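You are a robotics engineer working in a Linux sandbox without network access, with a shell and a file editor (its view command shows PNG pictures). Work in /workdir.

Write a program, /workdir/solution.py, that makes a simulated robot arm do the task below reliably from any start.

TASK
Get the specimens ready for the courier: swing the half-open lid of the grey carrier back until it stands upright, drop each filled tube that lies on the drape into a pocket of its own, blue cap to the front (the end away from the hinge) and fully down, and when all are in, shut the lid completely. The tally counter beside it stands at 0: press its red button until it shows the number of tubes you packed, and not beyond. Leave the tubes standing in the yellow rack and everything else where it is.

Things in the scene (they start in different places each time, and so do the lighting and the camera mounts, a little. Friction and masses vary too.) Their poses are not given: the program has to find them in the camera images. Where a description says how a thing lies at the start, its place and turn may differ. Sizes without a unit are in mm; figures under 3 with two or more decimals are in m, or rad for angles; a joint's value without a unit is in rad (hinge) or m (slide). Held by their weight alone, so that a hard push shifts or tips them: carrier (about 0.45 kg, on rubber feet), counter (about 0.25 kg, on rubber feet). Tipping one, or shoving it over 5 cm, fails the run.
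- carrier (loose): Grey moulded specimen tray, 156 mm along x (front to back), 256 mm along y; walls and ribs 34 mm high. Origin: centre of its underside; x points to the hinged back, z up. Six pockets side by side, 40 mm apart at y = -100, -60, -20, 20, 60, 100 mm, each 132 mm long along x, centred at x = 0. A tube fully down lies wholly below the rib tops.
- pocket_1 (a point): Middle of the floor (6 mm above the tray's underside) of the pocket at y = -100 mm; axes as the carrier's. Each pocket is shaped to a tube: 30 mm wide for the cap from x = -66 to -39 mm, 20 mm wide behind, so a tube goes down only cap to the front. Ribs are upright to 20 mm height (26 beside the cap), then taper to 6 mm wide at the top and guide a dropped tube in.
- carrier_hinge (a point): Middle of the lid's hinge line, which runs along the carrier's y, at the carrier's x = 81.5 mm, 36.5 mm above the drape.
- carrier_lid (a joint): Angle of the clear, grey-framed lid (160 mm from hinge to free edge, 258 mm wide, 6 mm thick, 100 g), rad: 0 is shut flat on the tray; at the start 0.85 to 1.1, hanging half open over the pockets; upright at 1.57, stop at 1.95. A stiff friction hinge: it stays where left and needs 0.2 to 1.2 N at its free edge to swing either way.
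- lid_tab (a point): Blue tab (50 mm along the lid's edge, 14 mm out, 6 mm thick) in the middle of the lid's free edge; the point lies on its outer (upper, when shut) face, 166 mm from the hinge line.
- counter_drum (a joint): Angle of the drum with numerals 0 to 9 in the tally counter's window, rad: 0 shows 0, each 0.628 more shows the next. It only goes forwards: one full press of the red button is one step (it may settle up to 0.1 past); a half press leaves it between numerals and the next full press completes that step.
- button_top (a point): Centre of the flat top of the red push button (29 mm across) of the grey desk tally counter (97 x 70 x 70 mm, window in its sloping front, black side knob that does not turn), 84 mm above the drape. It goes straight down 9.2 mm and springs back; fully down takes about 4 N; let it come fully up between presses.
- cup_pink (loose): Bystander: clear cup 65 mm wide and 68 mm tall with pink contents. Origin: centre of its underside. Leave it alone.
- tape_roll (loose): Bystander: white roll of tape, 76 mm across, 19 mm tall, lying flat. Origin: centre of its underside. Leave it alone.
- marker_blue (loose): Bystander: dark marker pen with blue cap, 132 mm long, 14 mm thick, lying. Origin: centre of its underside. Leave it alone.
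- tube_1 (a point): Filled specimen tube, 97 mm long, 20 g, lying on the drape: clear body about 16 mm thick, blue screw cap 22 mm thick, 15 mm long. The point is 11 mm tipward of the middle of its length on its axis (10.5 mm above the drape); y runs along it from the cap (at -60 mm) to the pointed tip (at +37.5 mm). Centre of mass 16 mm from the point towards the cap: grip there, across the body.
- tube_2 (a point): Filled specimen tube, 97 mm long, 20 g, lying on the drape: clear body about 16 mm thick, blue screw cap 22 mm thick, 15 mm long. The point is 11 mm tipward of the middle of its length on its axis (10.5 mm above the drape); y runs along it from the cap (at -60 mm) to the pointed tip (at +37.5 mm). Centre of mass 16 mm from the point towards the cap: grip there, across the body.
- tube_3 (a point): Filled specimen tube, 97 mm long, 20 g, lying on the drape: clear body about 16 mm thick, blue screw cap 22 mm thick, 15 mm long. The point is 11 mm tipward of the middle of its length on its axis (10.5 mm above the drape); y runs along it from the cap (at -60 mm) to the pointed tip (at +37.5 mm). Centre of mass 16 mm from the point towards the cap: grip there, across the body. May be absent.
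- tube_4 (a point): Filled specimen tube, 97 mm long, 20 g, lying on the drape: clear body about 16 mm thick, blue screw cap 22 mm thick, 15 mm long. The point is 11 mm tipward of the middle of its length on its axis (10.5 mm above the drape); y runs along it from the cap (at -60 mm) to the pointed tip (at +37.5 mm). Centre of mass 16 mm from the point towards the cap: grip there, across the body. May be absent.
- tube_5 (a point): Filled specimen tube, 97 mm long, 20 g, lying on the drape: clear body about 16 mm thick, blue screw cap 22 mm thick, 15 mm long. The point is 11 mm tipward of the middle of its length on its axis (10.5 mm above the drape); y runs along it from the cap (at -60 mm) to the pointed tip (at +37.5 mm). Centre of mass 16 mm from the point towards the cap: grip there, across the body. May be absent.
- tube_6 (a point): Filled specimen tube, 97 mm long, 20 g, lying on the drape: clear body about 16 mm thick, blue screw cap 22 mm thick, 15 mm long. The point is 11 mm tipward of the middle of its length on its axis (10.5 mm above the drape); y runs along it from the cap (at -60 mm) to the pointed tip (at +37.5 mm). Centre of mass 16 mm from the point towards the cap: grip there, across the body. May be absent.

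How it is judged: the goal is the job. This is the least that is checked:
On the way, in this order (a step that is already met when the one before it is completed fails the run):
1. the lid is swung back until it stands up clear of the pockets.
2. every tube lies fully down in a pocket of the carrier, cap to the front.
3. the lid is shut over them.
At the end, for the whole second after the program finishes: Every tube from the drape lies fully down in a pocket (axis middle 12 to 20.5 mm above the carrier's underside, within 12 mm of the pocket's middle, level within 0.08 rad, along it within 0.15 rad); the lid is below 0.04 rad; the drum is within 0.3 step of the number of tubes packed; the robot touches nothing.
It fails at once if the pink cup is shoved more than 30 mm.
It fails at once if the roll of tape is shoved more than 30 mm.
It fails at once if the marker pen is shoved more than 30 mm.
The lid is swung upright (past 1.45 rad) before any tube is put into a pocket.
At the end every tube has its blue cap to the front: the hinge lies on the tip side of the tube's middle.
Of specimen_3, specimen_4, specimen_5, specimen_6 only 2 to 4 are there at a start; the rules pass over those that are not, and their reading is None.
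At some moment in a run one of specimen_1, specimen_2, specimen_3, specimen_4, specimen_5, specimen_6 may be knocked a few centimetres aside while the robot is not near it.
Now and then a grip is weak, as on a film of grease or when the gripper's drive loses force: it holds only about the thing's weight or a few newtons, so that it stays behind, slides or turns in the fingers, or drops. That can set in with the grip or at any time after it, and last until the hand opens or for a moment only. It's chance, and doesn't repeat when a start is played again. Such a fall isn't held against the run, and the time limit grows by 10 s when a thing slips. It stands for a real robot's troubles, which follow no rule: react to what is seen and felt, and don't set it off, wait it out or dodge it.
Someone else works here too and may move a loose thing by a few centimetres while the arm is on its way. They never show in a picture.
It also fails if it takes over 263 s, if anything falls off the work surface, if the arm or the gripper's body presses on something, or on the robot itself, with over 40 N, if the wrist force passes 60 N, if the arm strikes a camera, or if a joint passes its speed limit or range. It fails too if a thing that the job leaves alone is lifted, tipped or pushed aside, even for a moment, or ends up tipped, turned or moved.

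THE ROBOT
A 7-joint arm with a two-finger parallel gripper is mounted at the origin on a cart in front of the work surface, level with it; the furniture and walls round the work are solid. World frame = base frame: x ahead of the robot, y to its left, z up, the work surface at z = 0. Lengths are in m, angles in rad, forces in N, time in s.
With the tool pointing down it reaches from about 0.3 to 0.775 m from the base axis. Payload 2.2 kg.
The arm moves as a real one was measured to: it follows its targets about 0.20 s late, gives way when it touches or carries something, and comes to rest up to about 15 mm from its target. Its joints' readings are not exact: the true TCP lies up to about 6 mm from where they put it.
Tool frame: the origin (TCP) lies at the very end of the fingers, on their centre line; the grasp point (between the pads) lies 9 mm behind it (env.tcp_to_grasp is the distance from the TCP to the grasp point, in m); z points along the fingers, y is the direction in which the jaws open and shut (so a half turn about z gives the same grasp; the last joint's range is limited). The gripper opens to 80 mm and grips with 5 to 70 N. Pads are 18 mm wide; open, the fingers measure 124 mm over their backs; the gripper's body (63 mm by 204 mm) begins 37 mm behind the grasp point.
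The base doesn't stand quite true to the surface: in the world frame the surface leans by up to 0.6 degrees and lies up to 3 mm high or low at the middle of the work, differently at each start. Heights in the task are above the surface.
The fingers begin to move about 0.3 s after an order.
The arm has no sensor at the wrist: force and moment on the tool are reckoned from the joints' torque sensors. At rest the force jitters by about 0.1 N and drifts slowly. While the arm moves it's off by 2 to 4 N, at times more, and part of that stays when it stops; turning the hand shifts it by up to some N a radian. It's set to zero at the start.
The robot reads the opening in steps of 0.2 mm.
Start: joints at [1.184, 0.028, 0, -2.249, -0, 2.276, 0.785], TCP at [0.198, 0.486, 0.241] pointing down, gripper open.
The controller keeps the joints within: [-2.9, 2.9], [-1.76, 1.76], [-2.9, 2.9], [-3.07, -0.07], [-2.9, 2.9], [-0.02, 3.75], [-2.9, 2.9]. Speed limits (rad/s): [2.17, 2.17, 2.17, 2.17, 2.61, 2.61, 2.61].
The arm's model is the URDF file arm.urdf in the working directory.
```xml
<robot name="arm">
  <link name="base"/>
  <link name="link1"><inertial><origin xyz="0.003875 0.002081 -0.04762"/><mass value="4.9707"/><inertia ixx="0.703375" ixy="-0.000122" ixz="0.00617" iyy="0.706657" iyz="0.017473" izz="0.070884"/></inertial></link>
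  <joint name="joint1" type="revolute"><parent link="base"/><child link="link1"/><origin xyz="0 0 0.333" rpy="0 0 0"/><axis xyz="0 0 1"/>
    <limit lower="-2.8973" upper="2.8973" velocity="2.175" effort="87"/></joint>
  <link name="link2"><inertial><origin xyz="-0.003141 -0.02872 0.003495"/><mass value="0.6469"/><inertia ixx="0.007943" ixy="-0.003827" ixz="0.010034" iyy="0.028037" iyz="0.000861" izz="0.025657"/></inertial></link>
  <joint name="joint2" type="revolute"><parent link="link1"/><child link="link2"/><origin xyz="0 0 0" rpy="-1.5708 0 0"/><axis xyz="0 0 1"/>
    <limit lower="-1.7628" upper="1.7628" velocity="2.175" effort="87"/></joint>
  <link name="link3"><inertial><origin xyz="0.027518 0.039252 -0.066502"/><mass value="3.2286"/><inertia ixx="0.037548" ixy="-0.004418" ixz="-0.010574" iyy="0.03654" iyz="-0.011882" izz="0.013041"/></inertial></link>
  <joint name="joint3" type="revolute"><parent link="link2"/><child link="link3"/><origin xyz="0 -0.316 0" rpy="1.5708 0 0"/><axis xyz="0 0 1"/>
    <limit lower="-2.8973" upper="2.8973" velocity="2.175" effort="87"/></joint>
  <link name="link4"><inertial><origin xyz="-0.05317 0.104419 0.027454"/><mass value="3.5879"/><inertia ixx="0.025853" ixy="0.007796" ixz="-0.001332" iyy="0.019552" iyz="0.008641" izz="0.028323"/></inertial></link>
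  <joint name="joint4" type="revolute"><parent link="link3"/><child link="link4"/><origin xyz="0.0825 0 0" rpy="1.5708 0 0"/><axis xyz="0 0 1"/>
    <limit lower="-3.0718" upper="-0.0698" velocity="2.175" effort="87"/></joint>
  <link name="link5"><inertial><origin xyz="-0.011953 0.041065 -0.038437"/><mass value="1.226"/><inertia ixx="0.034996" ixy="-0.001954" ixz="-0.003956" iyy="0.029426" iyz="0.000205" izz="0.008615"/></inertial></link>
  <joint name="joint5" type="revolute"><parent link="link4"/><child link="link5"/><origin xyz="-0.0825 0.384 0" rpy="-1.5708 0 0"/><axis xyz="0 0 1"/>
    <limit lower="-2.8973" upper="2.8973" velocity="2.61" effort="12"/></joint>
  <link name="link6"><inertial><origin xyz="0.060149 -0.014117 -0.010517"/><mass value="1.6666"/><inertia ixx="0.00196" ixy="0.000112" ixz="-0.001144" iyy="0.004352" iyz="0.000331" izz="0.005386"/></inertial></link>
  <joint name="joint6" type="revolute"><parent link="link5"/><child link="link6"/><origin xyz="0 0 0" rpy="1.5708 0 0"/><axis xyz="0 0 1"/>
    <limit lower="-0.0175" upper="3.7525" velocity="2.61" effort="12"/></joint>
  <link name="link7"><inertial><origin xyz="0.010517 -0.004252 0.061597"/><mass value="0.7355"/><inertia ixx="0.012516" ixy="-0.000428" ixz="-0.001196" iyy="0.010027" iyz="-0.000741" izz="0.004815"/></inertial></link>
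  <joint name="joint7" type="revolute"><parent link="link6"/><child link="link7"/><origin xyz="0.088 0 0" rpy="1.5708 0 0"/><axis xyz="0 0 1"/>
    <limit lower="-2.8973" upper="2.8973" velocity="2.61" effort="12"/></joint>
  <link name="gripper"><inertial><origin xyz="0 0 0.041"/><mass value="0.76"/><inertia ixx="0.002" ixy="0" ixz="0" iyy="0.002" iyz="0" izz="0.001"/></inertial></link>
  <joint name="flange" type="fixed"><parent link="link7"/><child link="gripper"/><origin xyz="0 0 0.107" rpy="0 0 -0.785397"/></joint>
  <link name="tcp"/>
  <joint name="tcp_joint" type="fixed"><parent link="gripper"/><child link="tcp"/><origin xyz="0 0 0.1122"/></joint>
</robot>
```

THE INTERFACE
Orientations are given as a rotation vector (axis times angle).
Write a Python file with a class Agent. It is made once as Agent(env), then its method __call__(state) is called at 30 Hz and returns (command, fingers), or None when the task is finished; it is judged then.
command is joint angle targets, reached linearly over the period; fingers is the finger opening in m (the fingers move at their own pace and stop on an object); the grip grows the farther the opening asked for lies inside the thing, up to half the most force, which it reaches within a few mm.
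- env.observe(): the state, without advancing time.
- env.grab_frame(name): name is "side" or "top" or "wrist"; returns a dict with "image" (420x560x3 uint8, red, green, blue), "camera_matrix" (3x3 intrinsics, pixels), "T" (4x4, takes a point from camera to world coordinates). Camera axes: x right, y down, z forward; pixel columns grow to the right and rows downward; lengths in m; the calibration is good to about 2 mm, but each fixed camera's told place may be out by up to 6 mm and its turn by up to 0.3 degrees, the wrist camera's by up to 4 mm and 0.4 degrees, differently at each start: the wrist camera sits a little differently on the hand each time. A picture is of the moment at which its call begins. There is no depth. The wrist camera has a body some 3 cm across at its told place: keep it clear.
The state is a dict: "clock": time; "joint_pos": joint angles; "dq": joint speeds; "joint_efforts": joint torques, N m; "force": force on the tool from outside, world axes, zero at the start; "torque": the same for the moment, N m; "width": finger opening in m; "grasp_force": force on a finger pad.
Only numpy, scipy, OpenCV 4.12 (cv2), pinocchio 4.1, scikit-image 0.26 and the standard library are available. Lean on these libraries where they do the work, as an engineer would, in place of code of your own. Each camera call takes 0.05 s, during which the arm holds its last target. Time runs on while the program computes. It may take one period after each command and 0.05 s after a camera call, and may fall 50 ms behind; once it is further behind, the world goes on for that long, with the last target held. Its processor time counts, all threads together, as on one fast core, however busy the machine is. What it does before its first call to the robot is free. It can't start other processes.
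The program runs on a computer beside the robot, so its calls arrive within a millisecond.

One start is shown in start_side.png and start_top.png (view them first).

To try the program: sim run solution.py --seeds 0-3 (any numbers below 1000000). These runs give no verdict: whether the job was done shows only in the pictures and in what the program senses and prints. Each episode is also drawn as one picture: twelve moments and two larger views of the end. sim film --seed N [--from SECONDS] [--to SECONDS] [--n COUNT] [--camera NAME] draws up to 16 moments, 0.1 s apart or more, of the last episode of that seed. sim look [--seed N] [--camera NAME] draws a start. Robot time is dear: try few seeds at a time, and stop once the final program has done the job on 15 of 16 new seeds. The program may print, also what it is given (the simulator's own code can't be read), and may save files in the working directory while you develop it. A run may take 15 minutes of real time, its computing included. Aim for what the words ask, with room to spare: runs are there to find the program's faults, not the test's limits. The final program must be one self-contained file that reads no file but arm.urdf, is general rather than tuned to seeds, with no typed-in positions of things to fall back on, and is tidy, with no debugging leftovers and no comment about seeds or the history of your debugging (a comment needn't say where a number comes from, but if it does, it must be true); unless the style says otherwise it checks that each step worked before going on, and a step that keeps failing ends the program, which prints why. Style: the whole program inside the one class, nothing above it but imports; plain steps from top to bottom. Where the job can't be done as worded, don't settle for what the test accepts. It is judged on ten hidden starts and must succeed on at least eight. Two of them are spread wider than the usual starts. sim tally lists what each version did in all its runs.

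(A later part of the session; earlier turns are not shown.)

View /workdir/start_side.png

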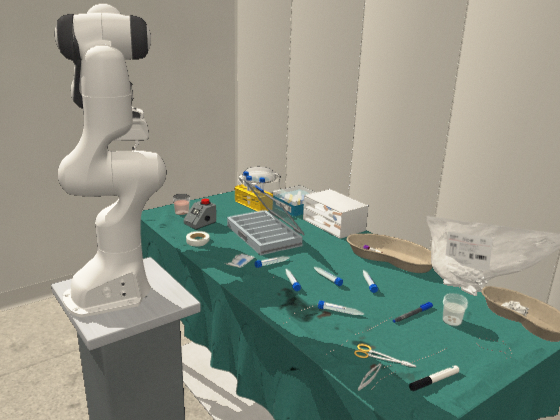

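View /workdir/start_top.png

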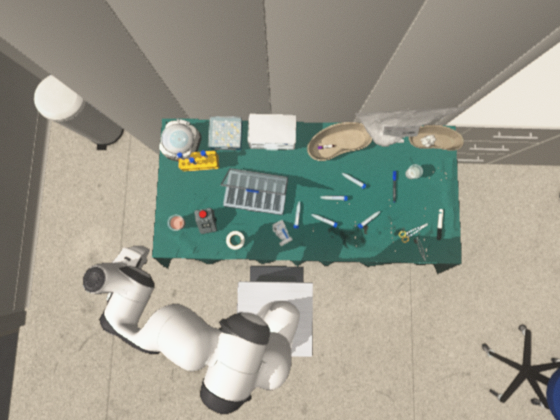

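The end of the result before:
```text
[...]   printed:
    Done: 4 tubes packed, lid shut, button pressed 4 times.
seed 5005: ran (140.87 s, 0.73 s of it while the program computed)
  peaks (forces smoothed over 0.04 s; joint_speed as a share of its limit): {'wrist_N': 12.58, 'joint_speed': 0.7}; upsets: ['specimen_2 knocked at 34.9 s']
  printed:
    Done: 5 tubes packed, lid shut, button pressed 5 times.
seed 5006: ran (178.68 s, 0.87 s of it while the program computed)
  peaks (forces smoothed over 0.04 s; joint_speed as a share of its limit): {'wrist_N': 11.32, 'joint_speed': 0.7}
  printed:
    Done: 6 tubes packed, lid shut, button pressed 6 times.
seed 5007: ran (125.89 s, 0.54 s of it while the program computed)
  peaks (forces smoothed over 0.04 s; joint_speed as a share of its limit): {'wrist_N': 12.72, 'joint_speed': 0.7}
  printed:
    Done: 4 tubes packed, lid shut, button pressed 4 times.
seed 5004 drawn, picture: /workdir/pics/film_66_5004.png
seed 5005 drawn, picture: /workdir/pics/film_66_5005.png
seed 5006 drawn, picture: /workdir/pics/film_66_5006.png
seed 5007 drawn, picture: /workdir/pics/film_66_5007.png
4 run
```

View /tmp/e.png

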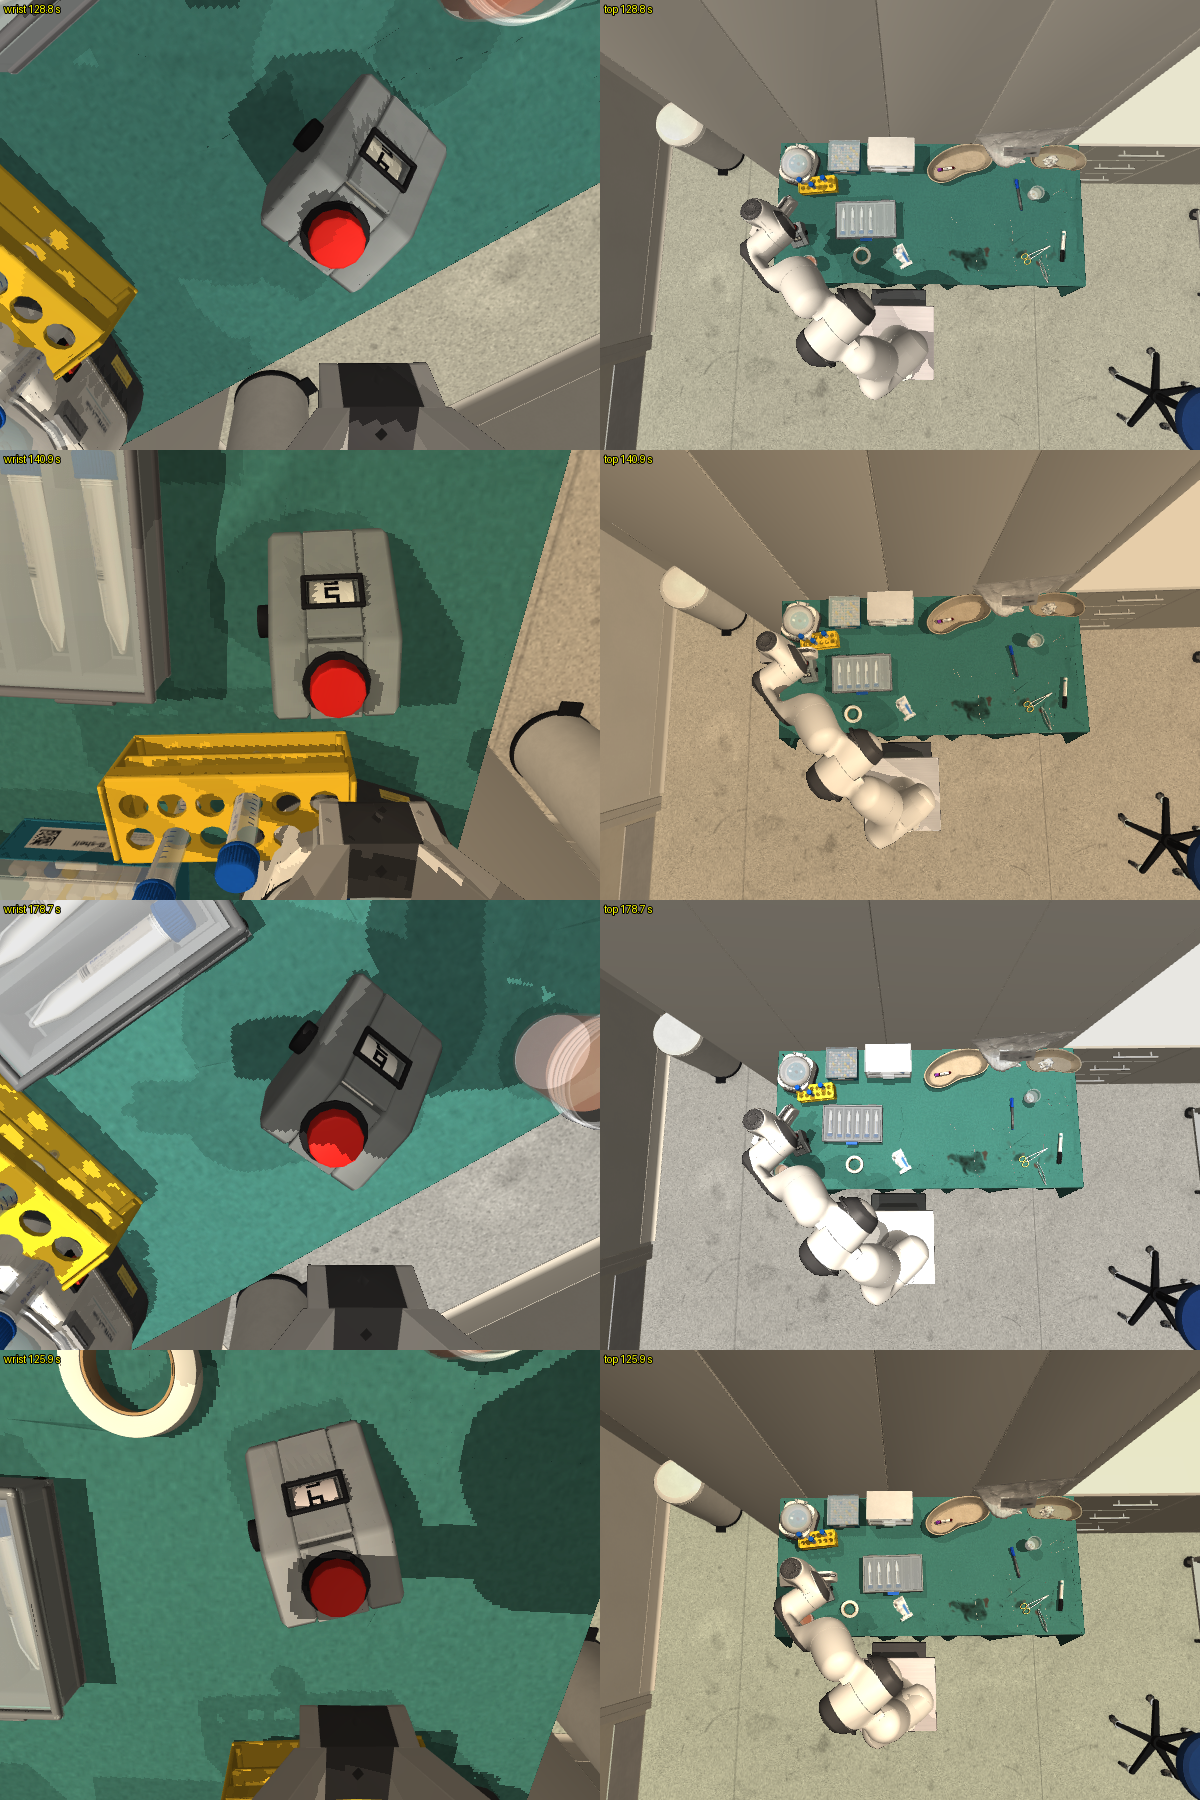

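```bash
cd /workdir && sim run solution.py --seeds 5008-5011; python3 dev/ends.py 5008 5009 5010 5011
```

View /tmp/e.png

```text
seed 5008: ran (131.59 s, 0.54 s of it while the program computed)
  peaks (forces smoothed over 0.04 s; joint_speed as a share of its limit): {'wrist_N': 12.27, 'joint_speed': 0.7}; upsets: ['specimen_1 knocked at 38.4 s']
  printed:
    Done: 4 tubes packed, lid shut, button pressed 4 times.
seed 5009: ran (115.13 s, 0.57 s of it while the program computed)
  peaks (forces smoothed over 0.04 s; joint_speed as a share of its limit): {'wrist_N': 13.46, 'joint_speed': 0.71}; upsets: ['specimen_1 was moved 29 mm at 15.6 s', 'specimen_3 knocked at 54.1 s']
  printed:
    Done: 4 tubes packed, lid shut, button pressed 4 times.
seed 5010: ran (167.51 s, 0.82 s of it while the program computed)
  peaks (forces smoothed over 0.04 s; joint_speed as a share of its limit): {'wrist_N': 12.27, 'joint_speed': 0.7}; upsets: ['specimen_1 was moved 34 mm at 19.9 s']
  printed:
    Done: 6 tubes packed, lid shut, button pressed 6 times.
seed 5011: ran (110.22 s, 1.88 s of it while the program computed)
  peaks (forces smoothed over 0.04 s; joint_speed as a share of its limit): {'wrist_N': 13.07, 'joint_speed': 0.7}; upsets: ['specimen_1 knocked at 23.5 s']
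  printed:
    Done: 4 tubes packed, lid shut, button pressed 4 times.
seed 5008 drawn, picture: /workdir/pics/film_70_5008.png
seed 5009 drawn, picture: /workdir/pics/film_70_5009.png
seed 5010 drawn, picture: /workdir/pics/film_70_5010.png
seed 5011 drawn, picture: /workdir/pics/film_70_5011.png
4 run
```

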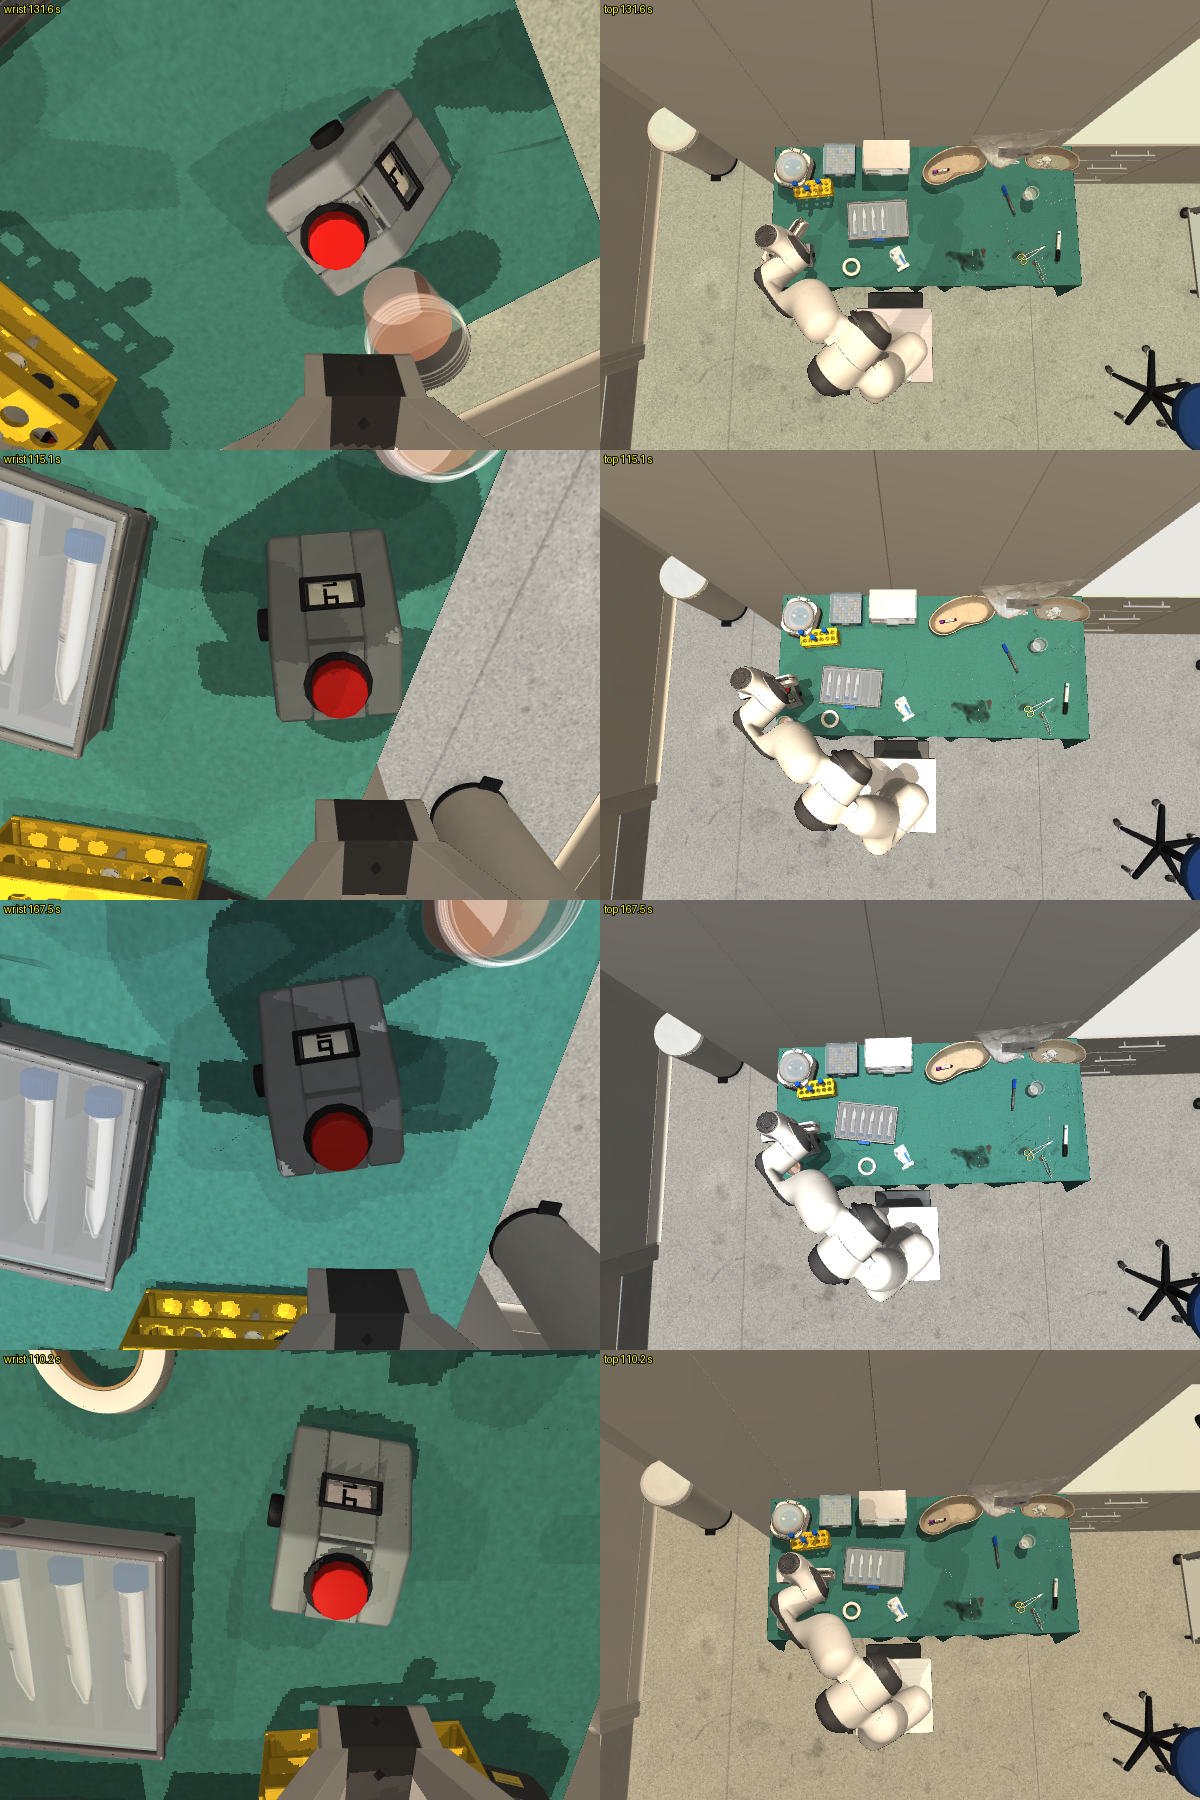

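```bash
cd /workdir && sim run solution.py --seeds 5012-5015; python3 dev/ends.py 5012 5013 5014 5015
```

View /tmp/e.png

```text
seed 5012: ran (119.87 s, 0.49 s of it while the program computed)
  peaks (forces smoothed over 0.04 s; joint_speed as a share of its limit): {'wrist_N': 11.54, 'joint_speed': 0.7}; upsets: ['specimen_4 knocked at 65.7 s']
  printed:
    Done: 4 tubes packed, lid shut, button pressed 4 times.
seed 5013: ran (173.34 s, 0.81 s of it while the program computed)
  peaks (forces smoothed over 0.04 s; joint_speed as a share of its limit): {'wrist_N': 13.27, 'joint_speed': 0.7}; upsets: ['specimen_1 was moved 25 mm at 32.5 s']
  printed:
    95 s, the tube stayed behind.
    Done: 6 tubes packed, lid shut, button pressed 6 times.
seed 5014: ran (121.4 s, 0.78 s of it while the program computed)
  peaks (forces smoothed over 0.04 s; joint_speed as a share of its limit): {'wrist_N': 12.22, 'joint_speed': 0.7}
  printed:
    Done: 4 tubes packed, lid shut, button pressed 4 times.
seed 5015: ran (115.47 s, 0.53 s of it while the program computed)
  peaks (forces smoothed over 0.04 s; joint_speed as a share of its limit): {'wrist_N': 11.03, 'joint_speed': 0.7}; upsets: ['specimen_1 was moved 31 mm at 16.4 s', 'specimen_3 knocked at 32.5 s']
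  printed:
    Done: 4 tubes packed, lid shut, button pressed 4 times.
seed 5012 drawn, picture: /workdir/pics/film_74_5012.png
seed 5013 drawn, picture: /workdir/pics/film_74_5013.png
seed 5014 drawn, picture: /workdir/pics/film_74_5014.png
seed 5015 drawn, picture: /workdir/pics/film_74_5015.png
4 run
```

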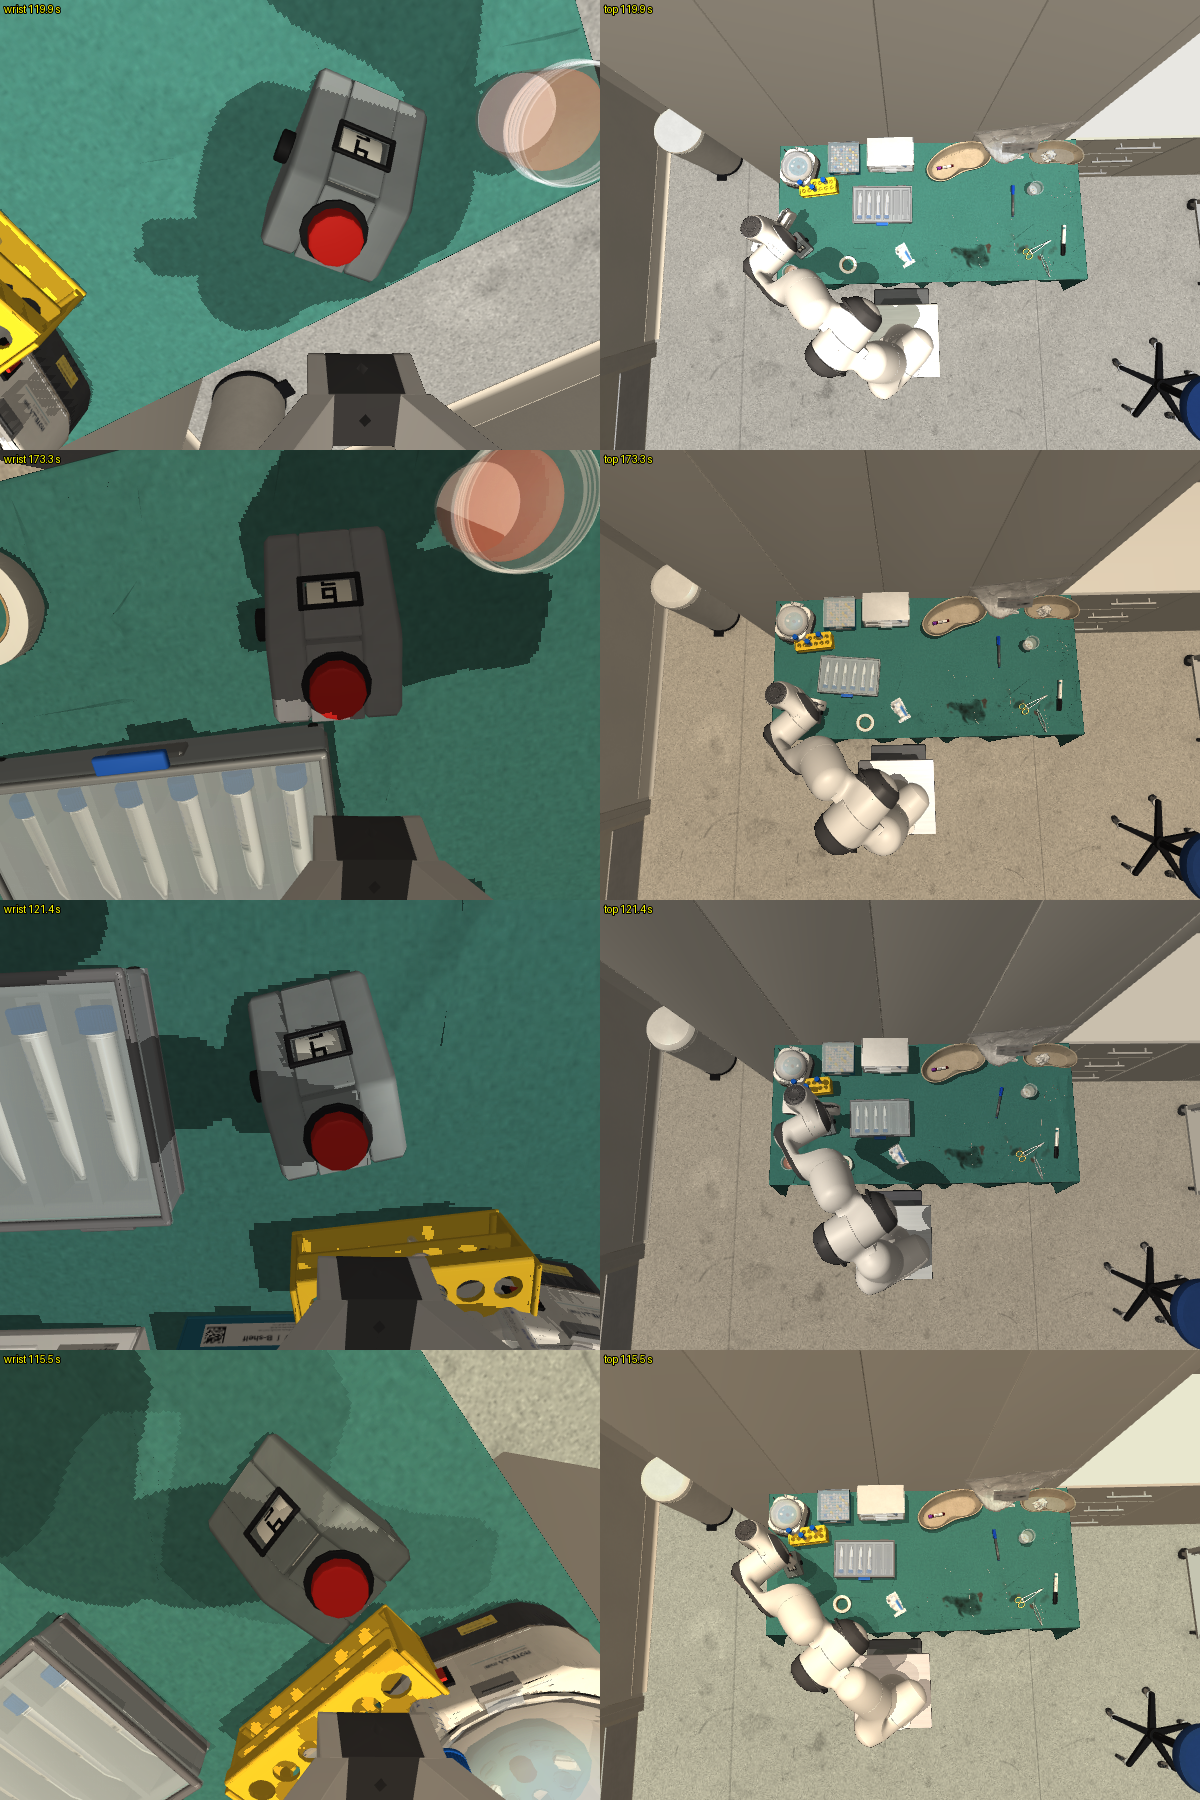

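```bash
cd /workdir && python3 - <<'E'
import cv2,numpy as np,glob
A,B=[],[]
for s in range(5000,5016):
    im=cv2.imread(glob.glob(f'pics/film_*_{s}.png')[0])
    import subprocess
    p=subprocess.run(f'sim film --seed {s} --from 0 --to 0.1 --n 2 --camera top',shell=True,capture_output=True,text=True).stdout.split()[-1]
    g=lambda i:cv2.cvtColor(i,cv2.COLOR_BGR2GRAY)
    a=g(cv2.imread(p)[:450,:600]); b=g(im[675:,600:])
    o=cv2.resize(np.dstack([b,b,a])[135:295,165:495],None,fx=1.5,fy=1.5,interpolation=2); cv2.putText(o,str(s),(2,14),0,.5,(0,255,255)); A.append(o)
    B.append(cv2.resize(im[675+90:675+220,240:430][::-1,::-1],None,fx=2,fy=2,interpolation=2))
t=lambda X:np.vstack([np.hstack(X[i:i+4]) for i in range(0,16,4)])
cv2.imwrite('/tmp/m.png',t(A)); cv2.imwrite('/tmp/m2.png',t(B))
E
md5sum solution.py; wc -l solution.py; grep -n -i "seed\|debug\|pickle\|open(" solution.py; sim tally
```

View /tmp/m.png

View /tmp/m2.png

```text
e21a55affea82458e6de715576fdbfc0  solution.py
1082 solution.py
versions 1-15: 23 runs
version 16, solution.py: 4 runs, on seeds 2000-2003; peak wrist force 13 N, highest fall 18 mm, largest shift of a thing to be left alone 0 mm
version 17, solution.py: 5 runs, on seeds 2000,3000-3003; peak wrist force 13 N, highest fall 25 mm, largest shift of a thing to be left alone 0 mm
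version 18, dev/logged.py: 1 runs, on seeds 3001; peak wrist force 9 N, highest fall 19 mm, largest shift of a thing to be left alone 0 mm
version 19, dev/logged.py: 4 runs, on seeds 18,72,91,3001; peak wrist force 15 N, highest fall 24 mm, largest shift of a thing to be left alone 0 mm
version 20, dev/logged.py: 4 runs, on seeds 41-42,45,96; peak wrist force 15 N, highest fall 25 mm, largest shift of a thing to be left alone 0 mm
version 21, solution.py: 12 runs, on seeds 4000-4011; peak wrist force 14 N, highest fall 24 mm, largest shift of a thing to be left alone 20 mm
version 22, dev/logged.py: 1 runs, on seeds 4011; peak wrist force 2 N, highest fall 0 mm, largest shift of a thing to be left alone 0 mm
version 23, dev/logged.py: 1 runs, on seeds 4011; peak wrist force 12 N, highest fall 25 mm, largest shift of a thing to be left alone 0 mm
version 24, dev/logged.py: 1 runs, on seeds 4008; peak wrist force 12 N, highest fall 15 mm, largest shift of a thing to be left alone 0 mm
version 25, dev/logged.py: 1 runs, on seeds 4008; peak wrist force 12 N, highest fall 16 mm, largest shift of a thing to be left alone 0 mm
version 26, dev/logged.py: 1 runs, on seeds 4002; peak wrist force 12 N, highest fall 10 mm, largest shift of a thing to be left alone 0 mm
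version 27, solution.py as it stands: 16 runs, on seeds 5000-5015; peak wrist force 14 N, highest fall 25 mm, largest shift of a thing to be left alone 0 mm
```

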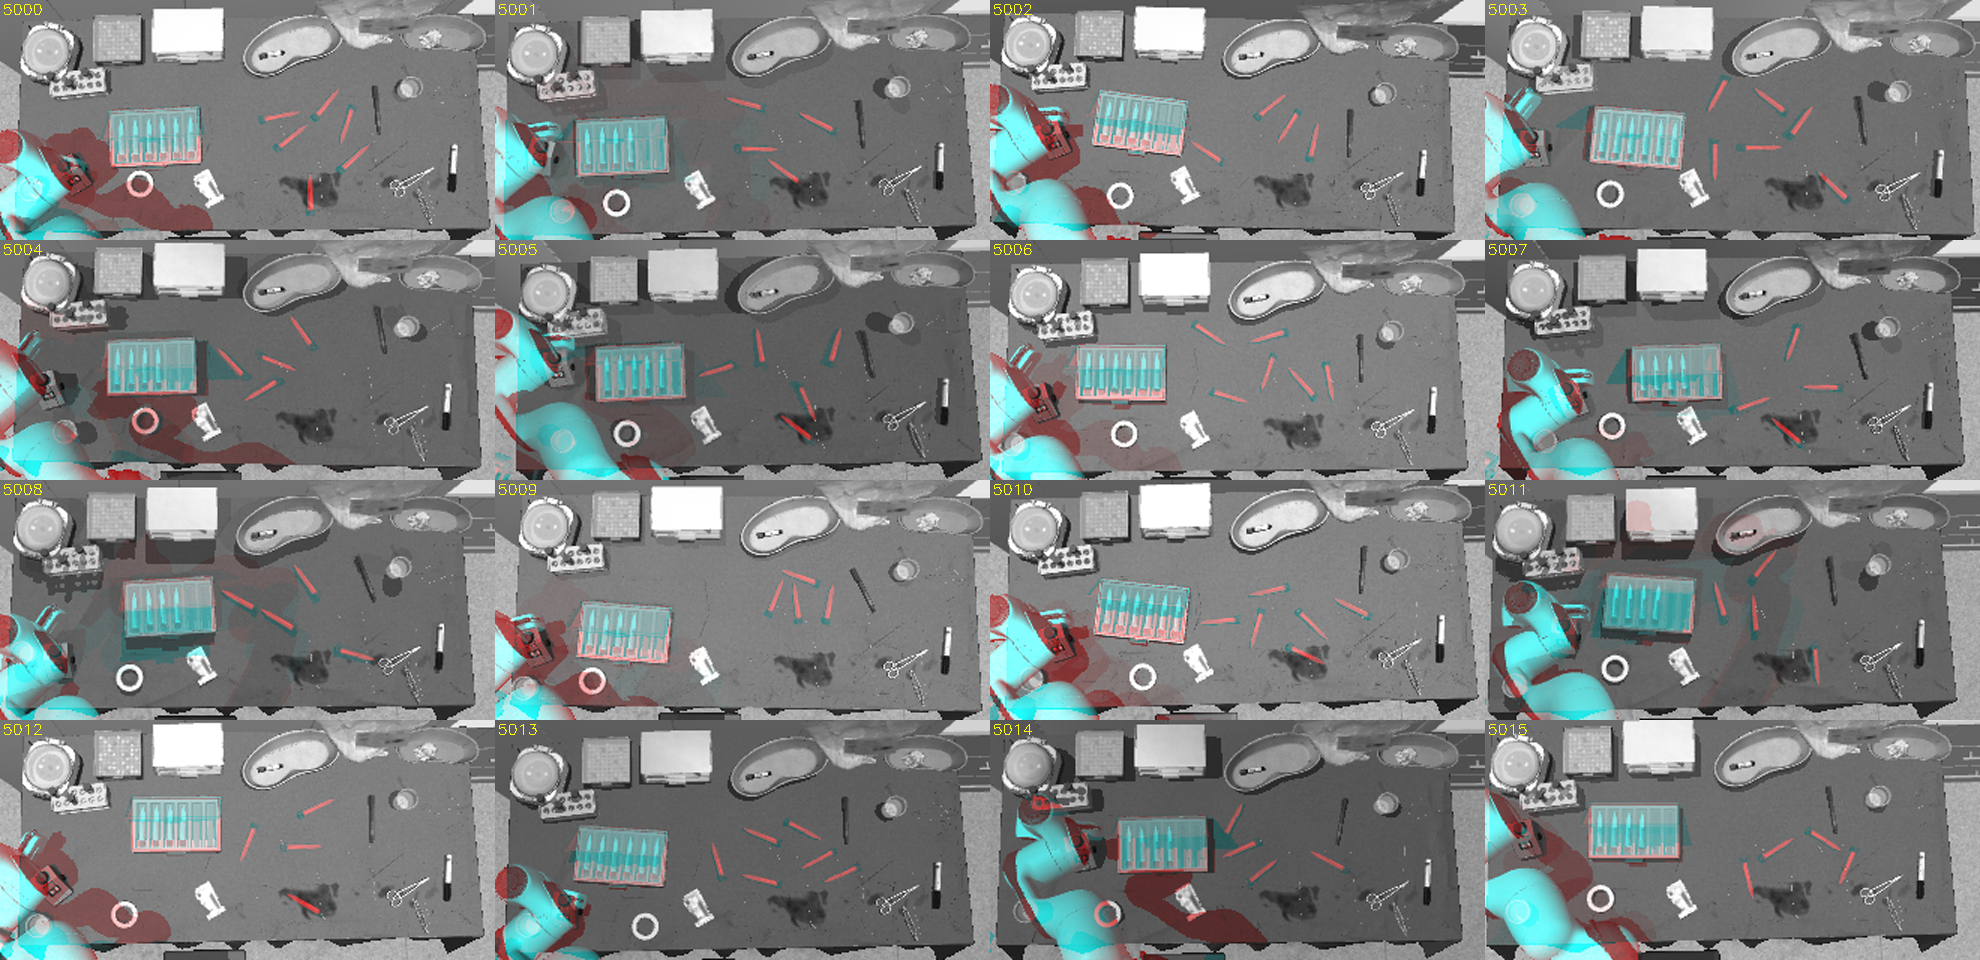

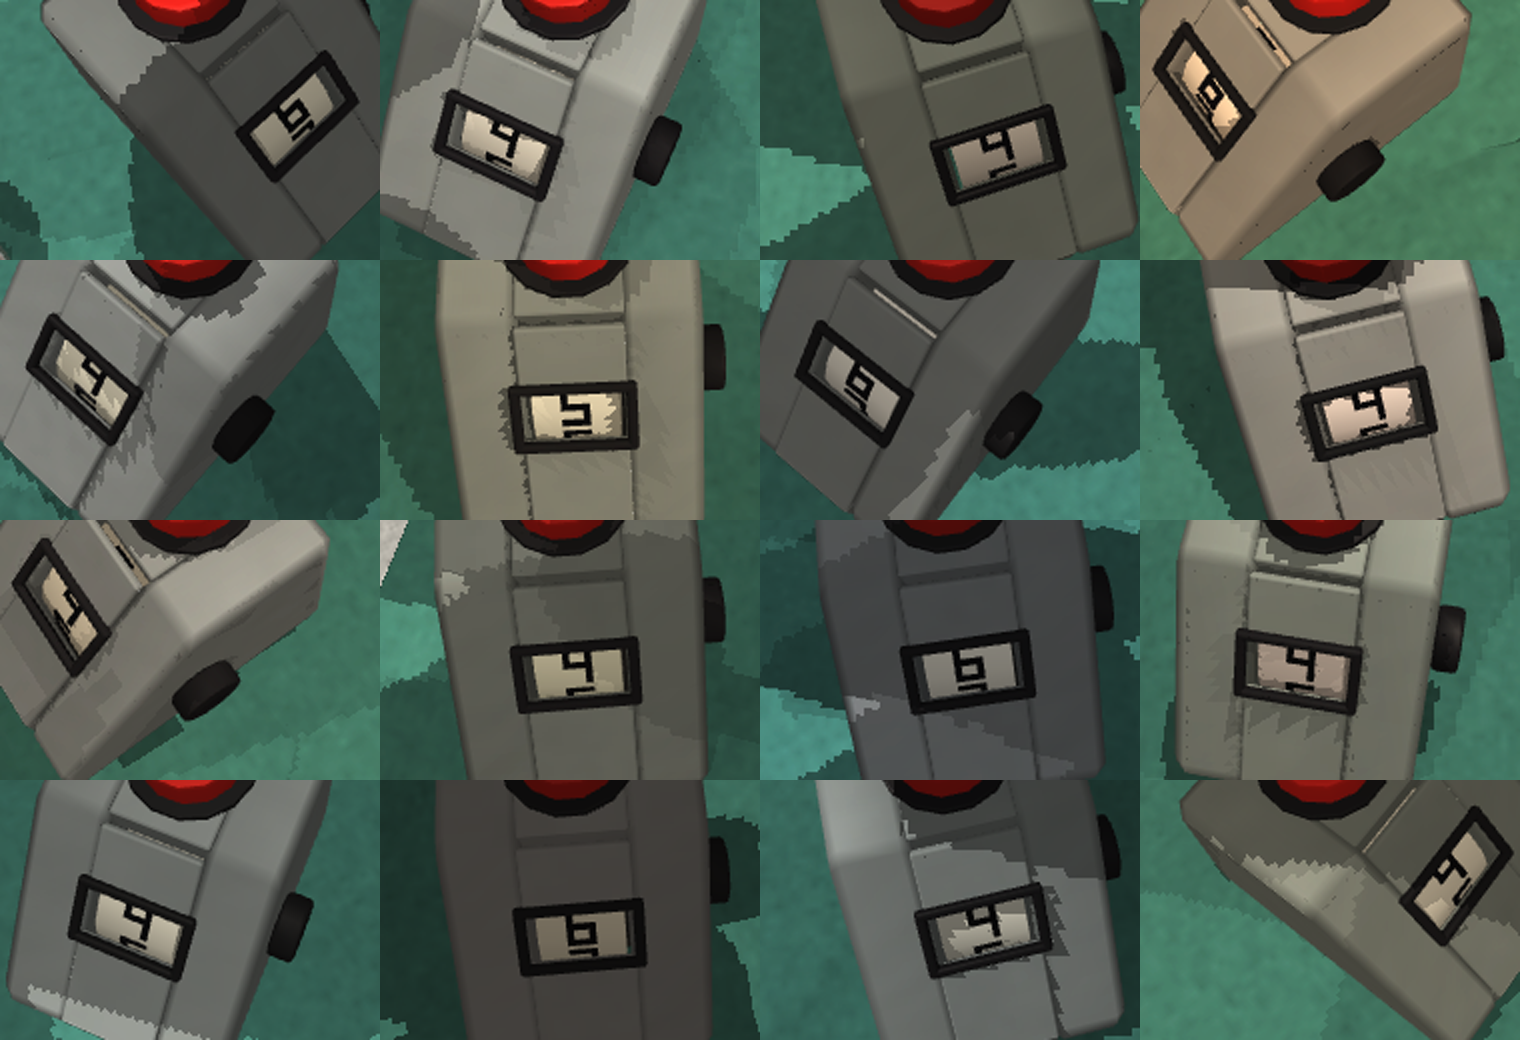

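```bash
cd /workdir && python3 - <<'E'
import cv2,numpy as np,glob,subprocess
A=[]
for s in range(4000,4012):
    im=cv2.imread(sorted(glob.glob(f'pics/film_*_{s}.png'))[0])
    p=subprocess.run(f'sim film --seed {s} --from 0 --to 0.1 --n 2 --camera top',shell=True,capture_output=True,text=True).stdout.split()[-1]
    g=lambda i:cv2.cvtColor(i,cv2.COLOR_BGR2GRAY)
    a=g(cv2.imread(p)[:450,:600]); b=g(im[675:,600:])
    o=cv2.resize(np.dstack([b,b,a])[135:295,165:495],None,fx=2,fy=2,interpolation=2); cv2.putText(o,str(s),(2,14),0,.5,(0,255,255)); A.append(o)
cv2.imwrite('/tmp/m.png',np.vstack([np.hstack(A[i:i+3]) for i in range(0,12,3)]))
E
```

View /tmp/m.png

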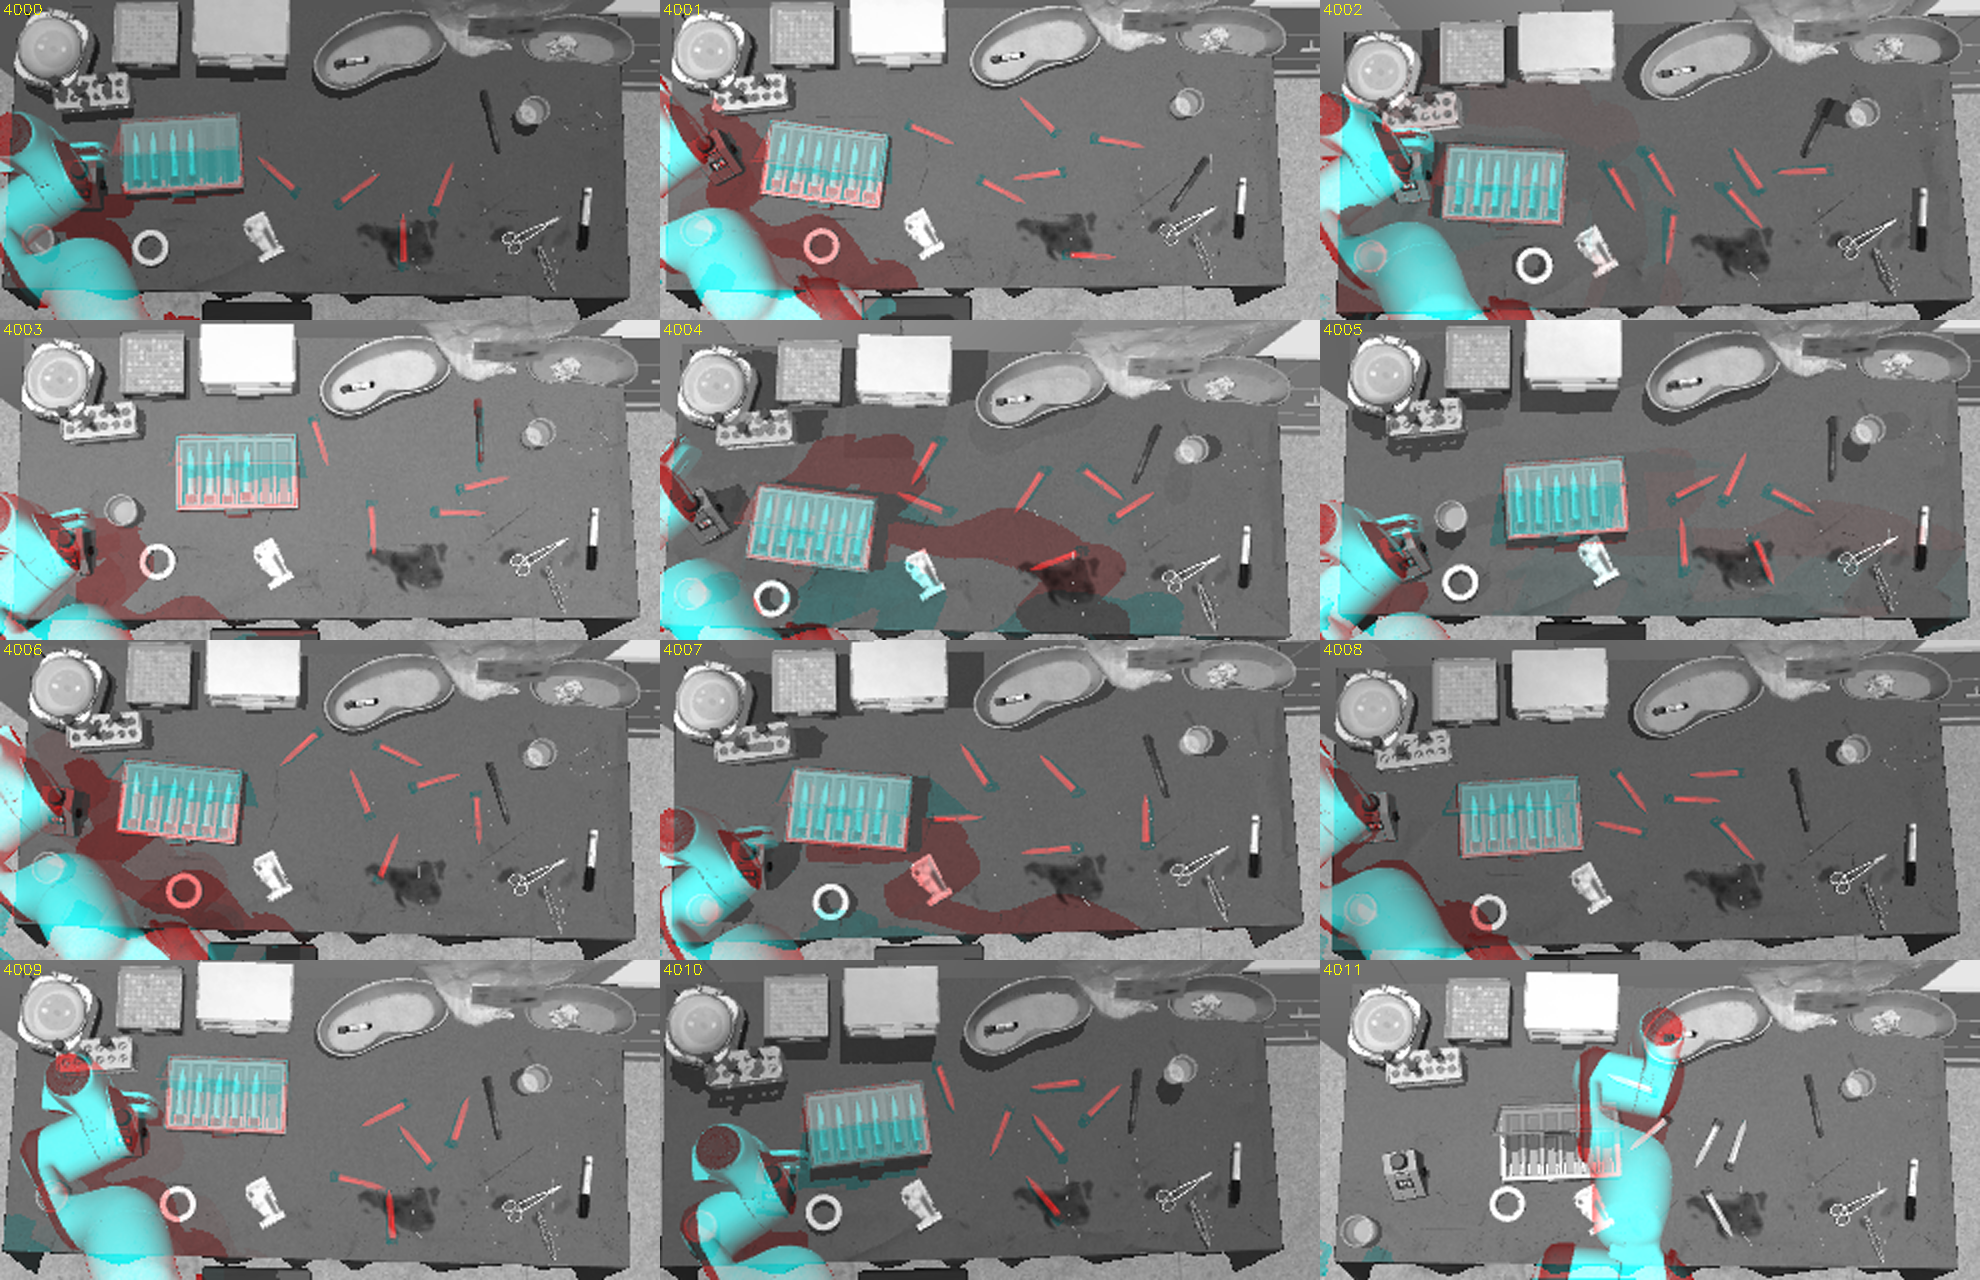

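```bash
cd /workdir && python3 - <<'E'
import cv2,numpy as np,subprocess
A=[]
for t0,t1 in ((17.6,18.1),(18.6,30),(62,68),(77,116)):
    p=subprocess.run(f'sim film --seed 4003 --from {t0} --to {t1} --n 2 --camera top',shell=True,capture_output=True,text=True).stdout.split()[-1]
    im=cv2.imread(p)
    for k,t in enumerate((t0,t1)):
        o=cv2.resize(im[:450,600*k:600*k+600][135:295,225:495],None,fx=1.8,fy=1.8,interpolation=2); cv2.putText(o,str(t),(2,14),0,.5,(0,255,255)); A.append(o)
cv2.imwrite('/tmp/m.png',np.vstack([np.hstack(A[i:i+4]) for i in (0,4)]))
E
```

View /tmp/m.png

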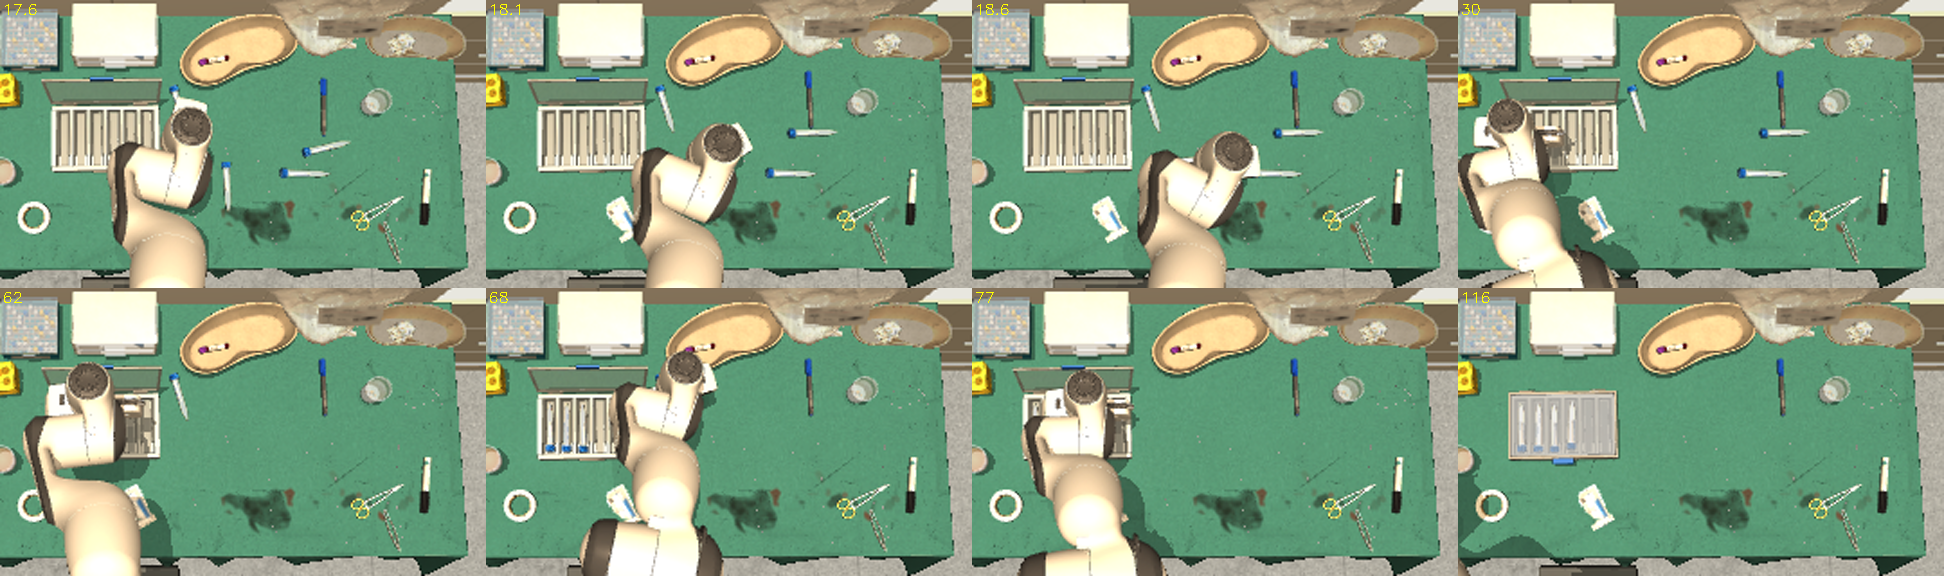

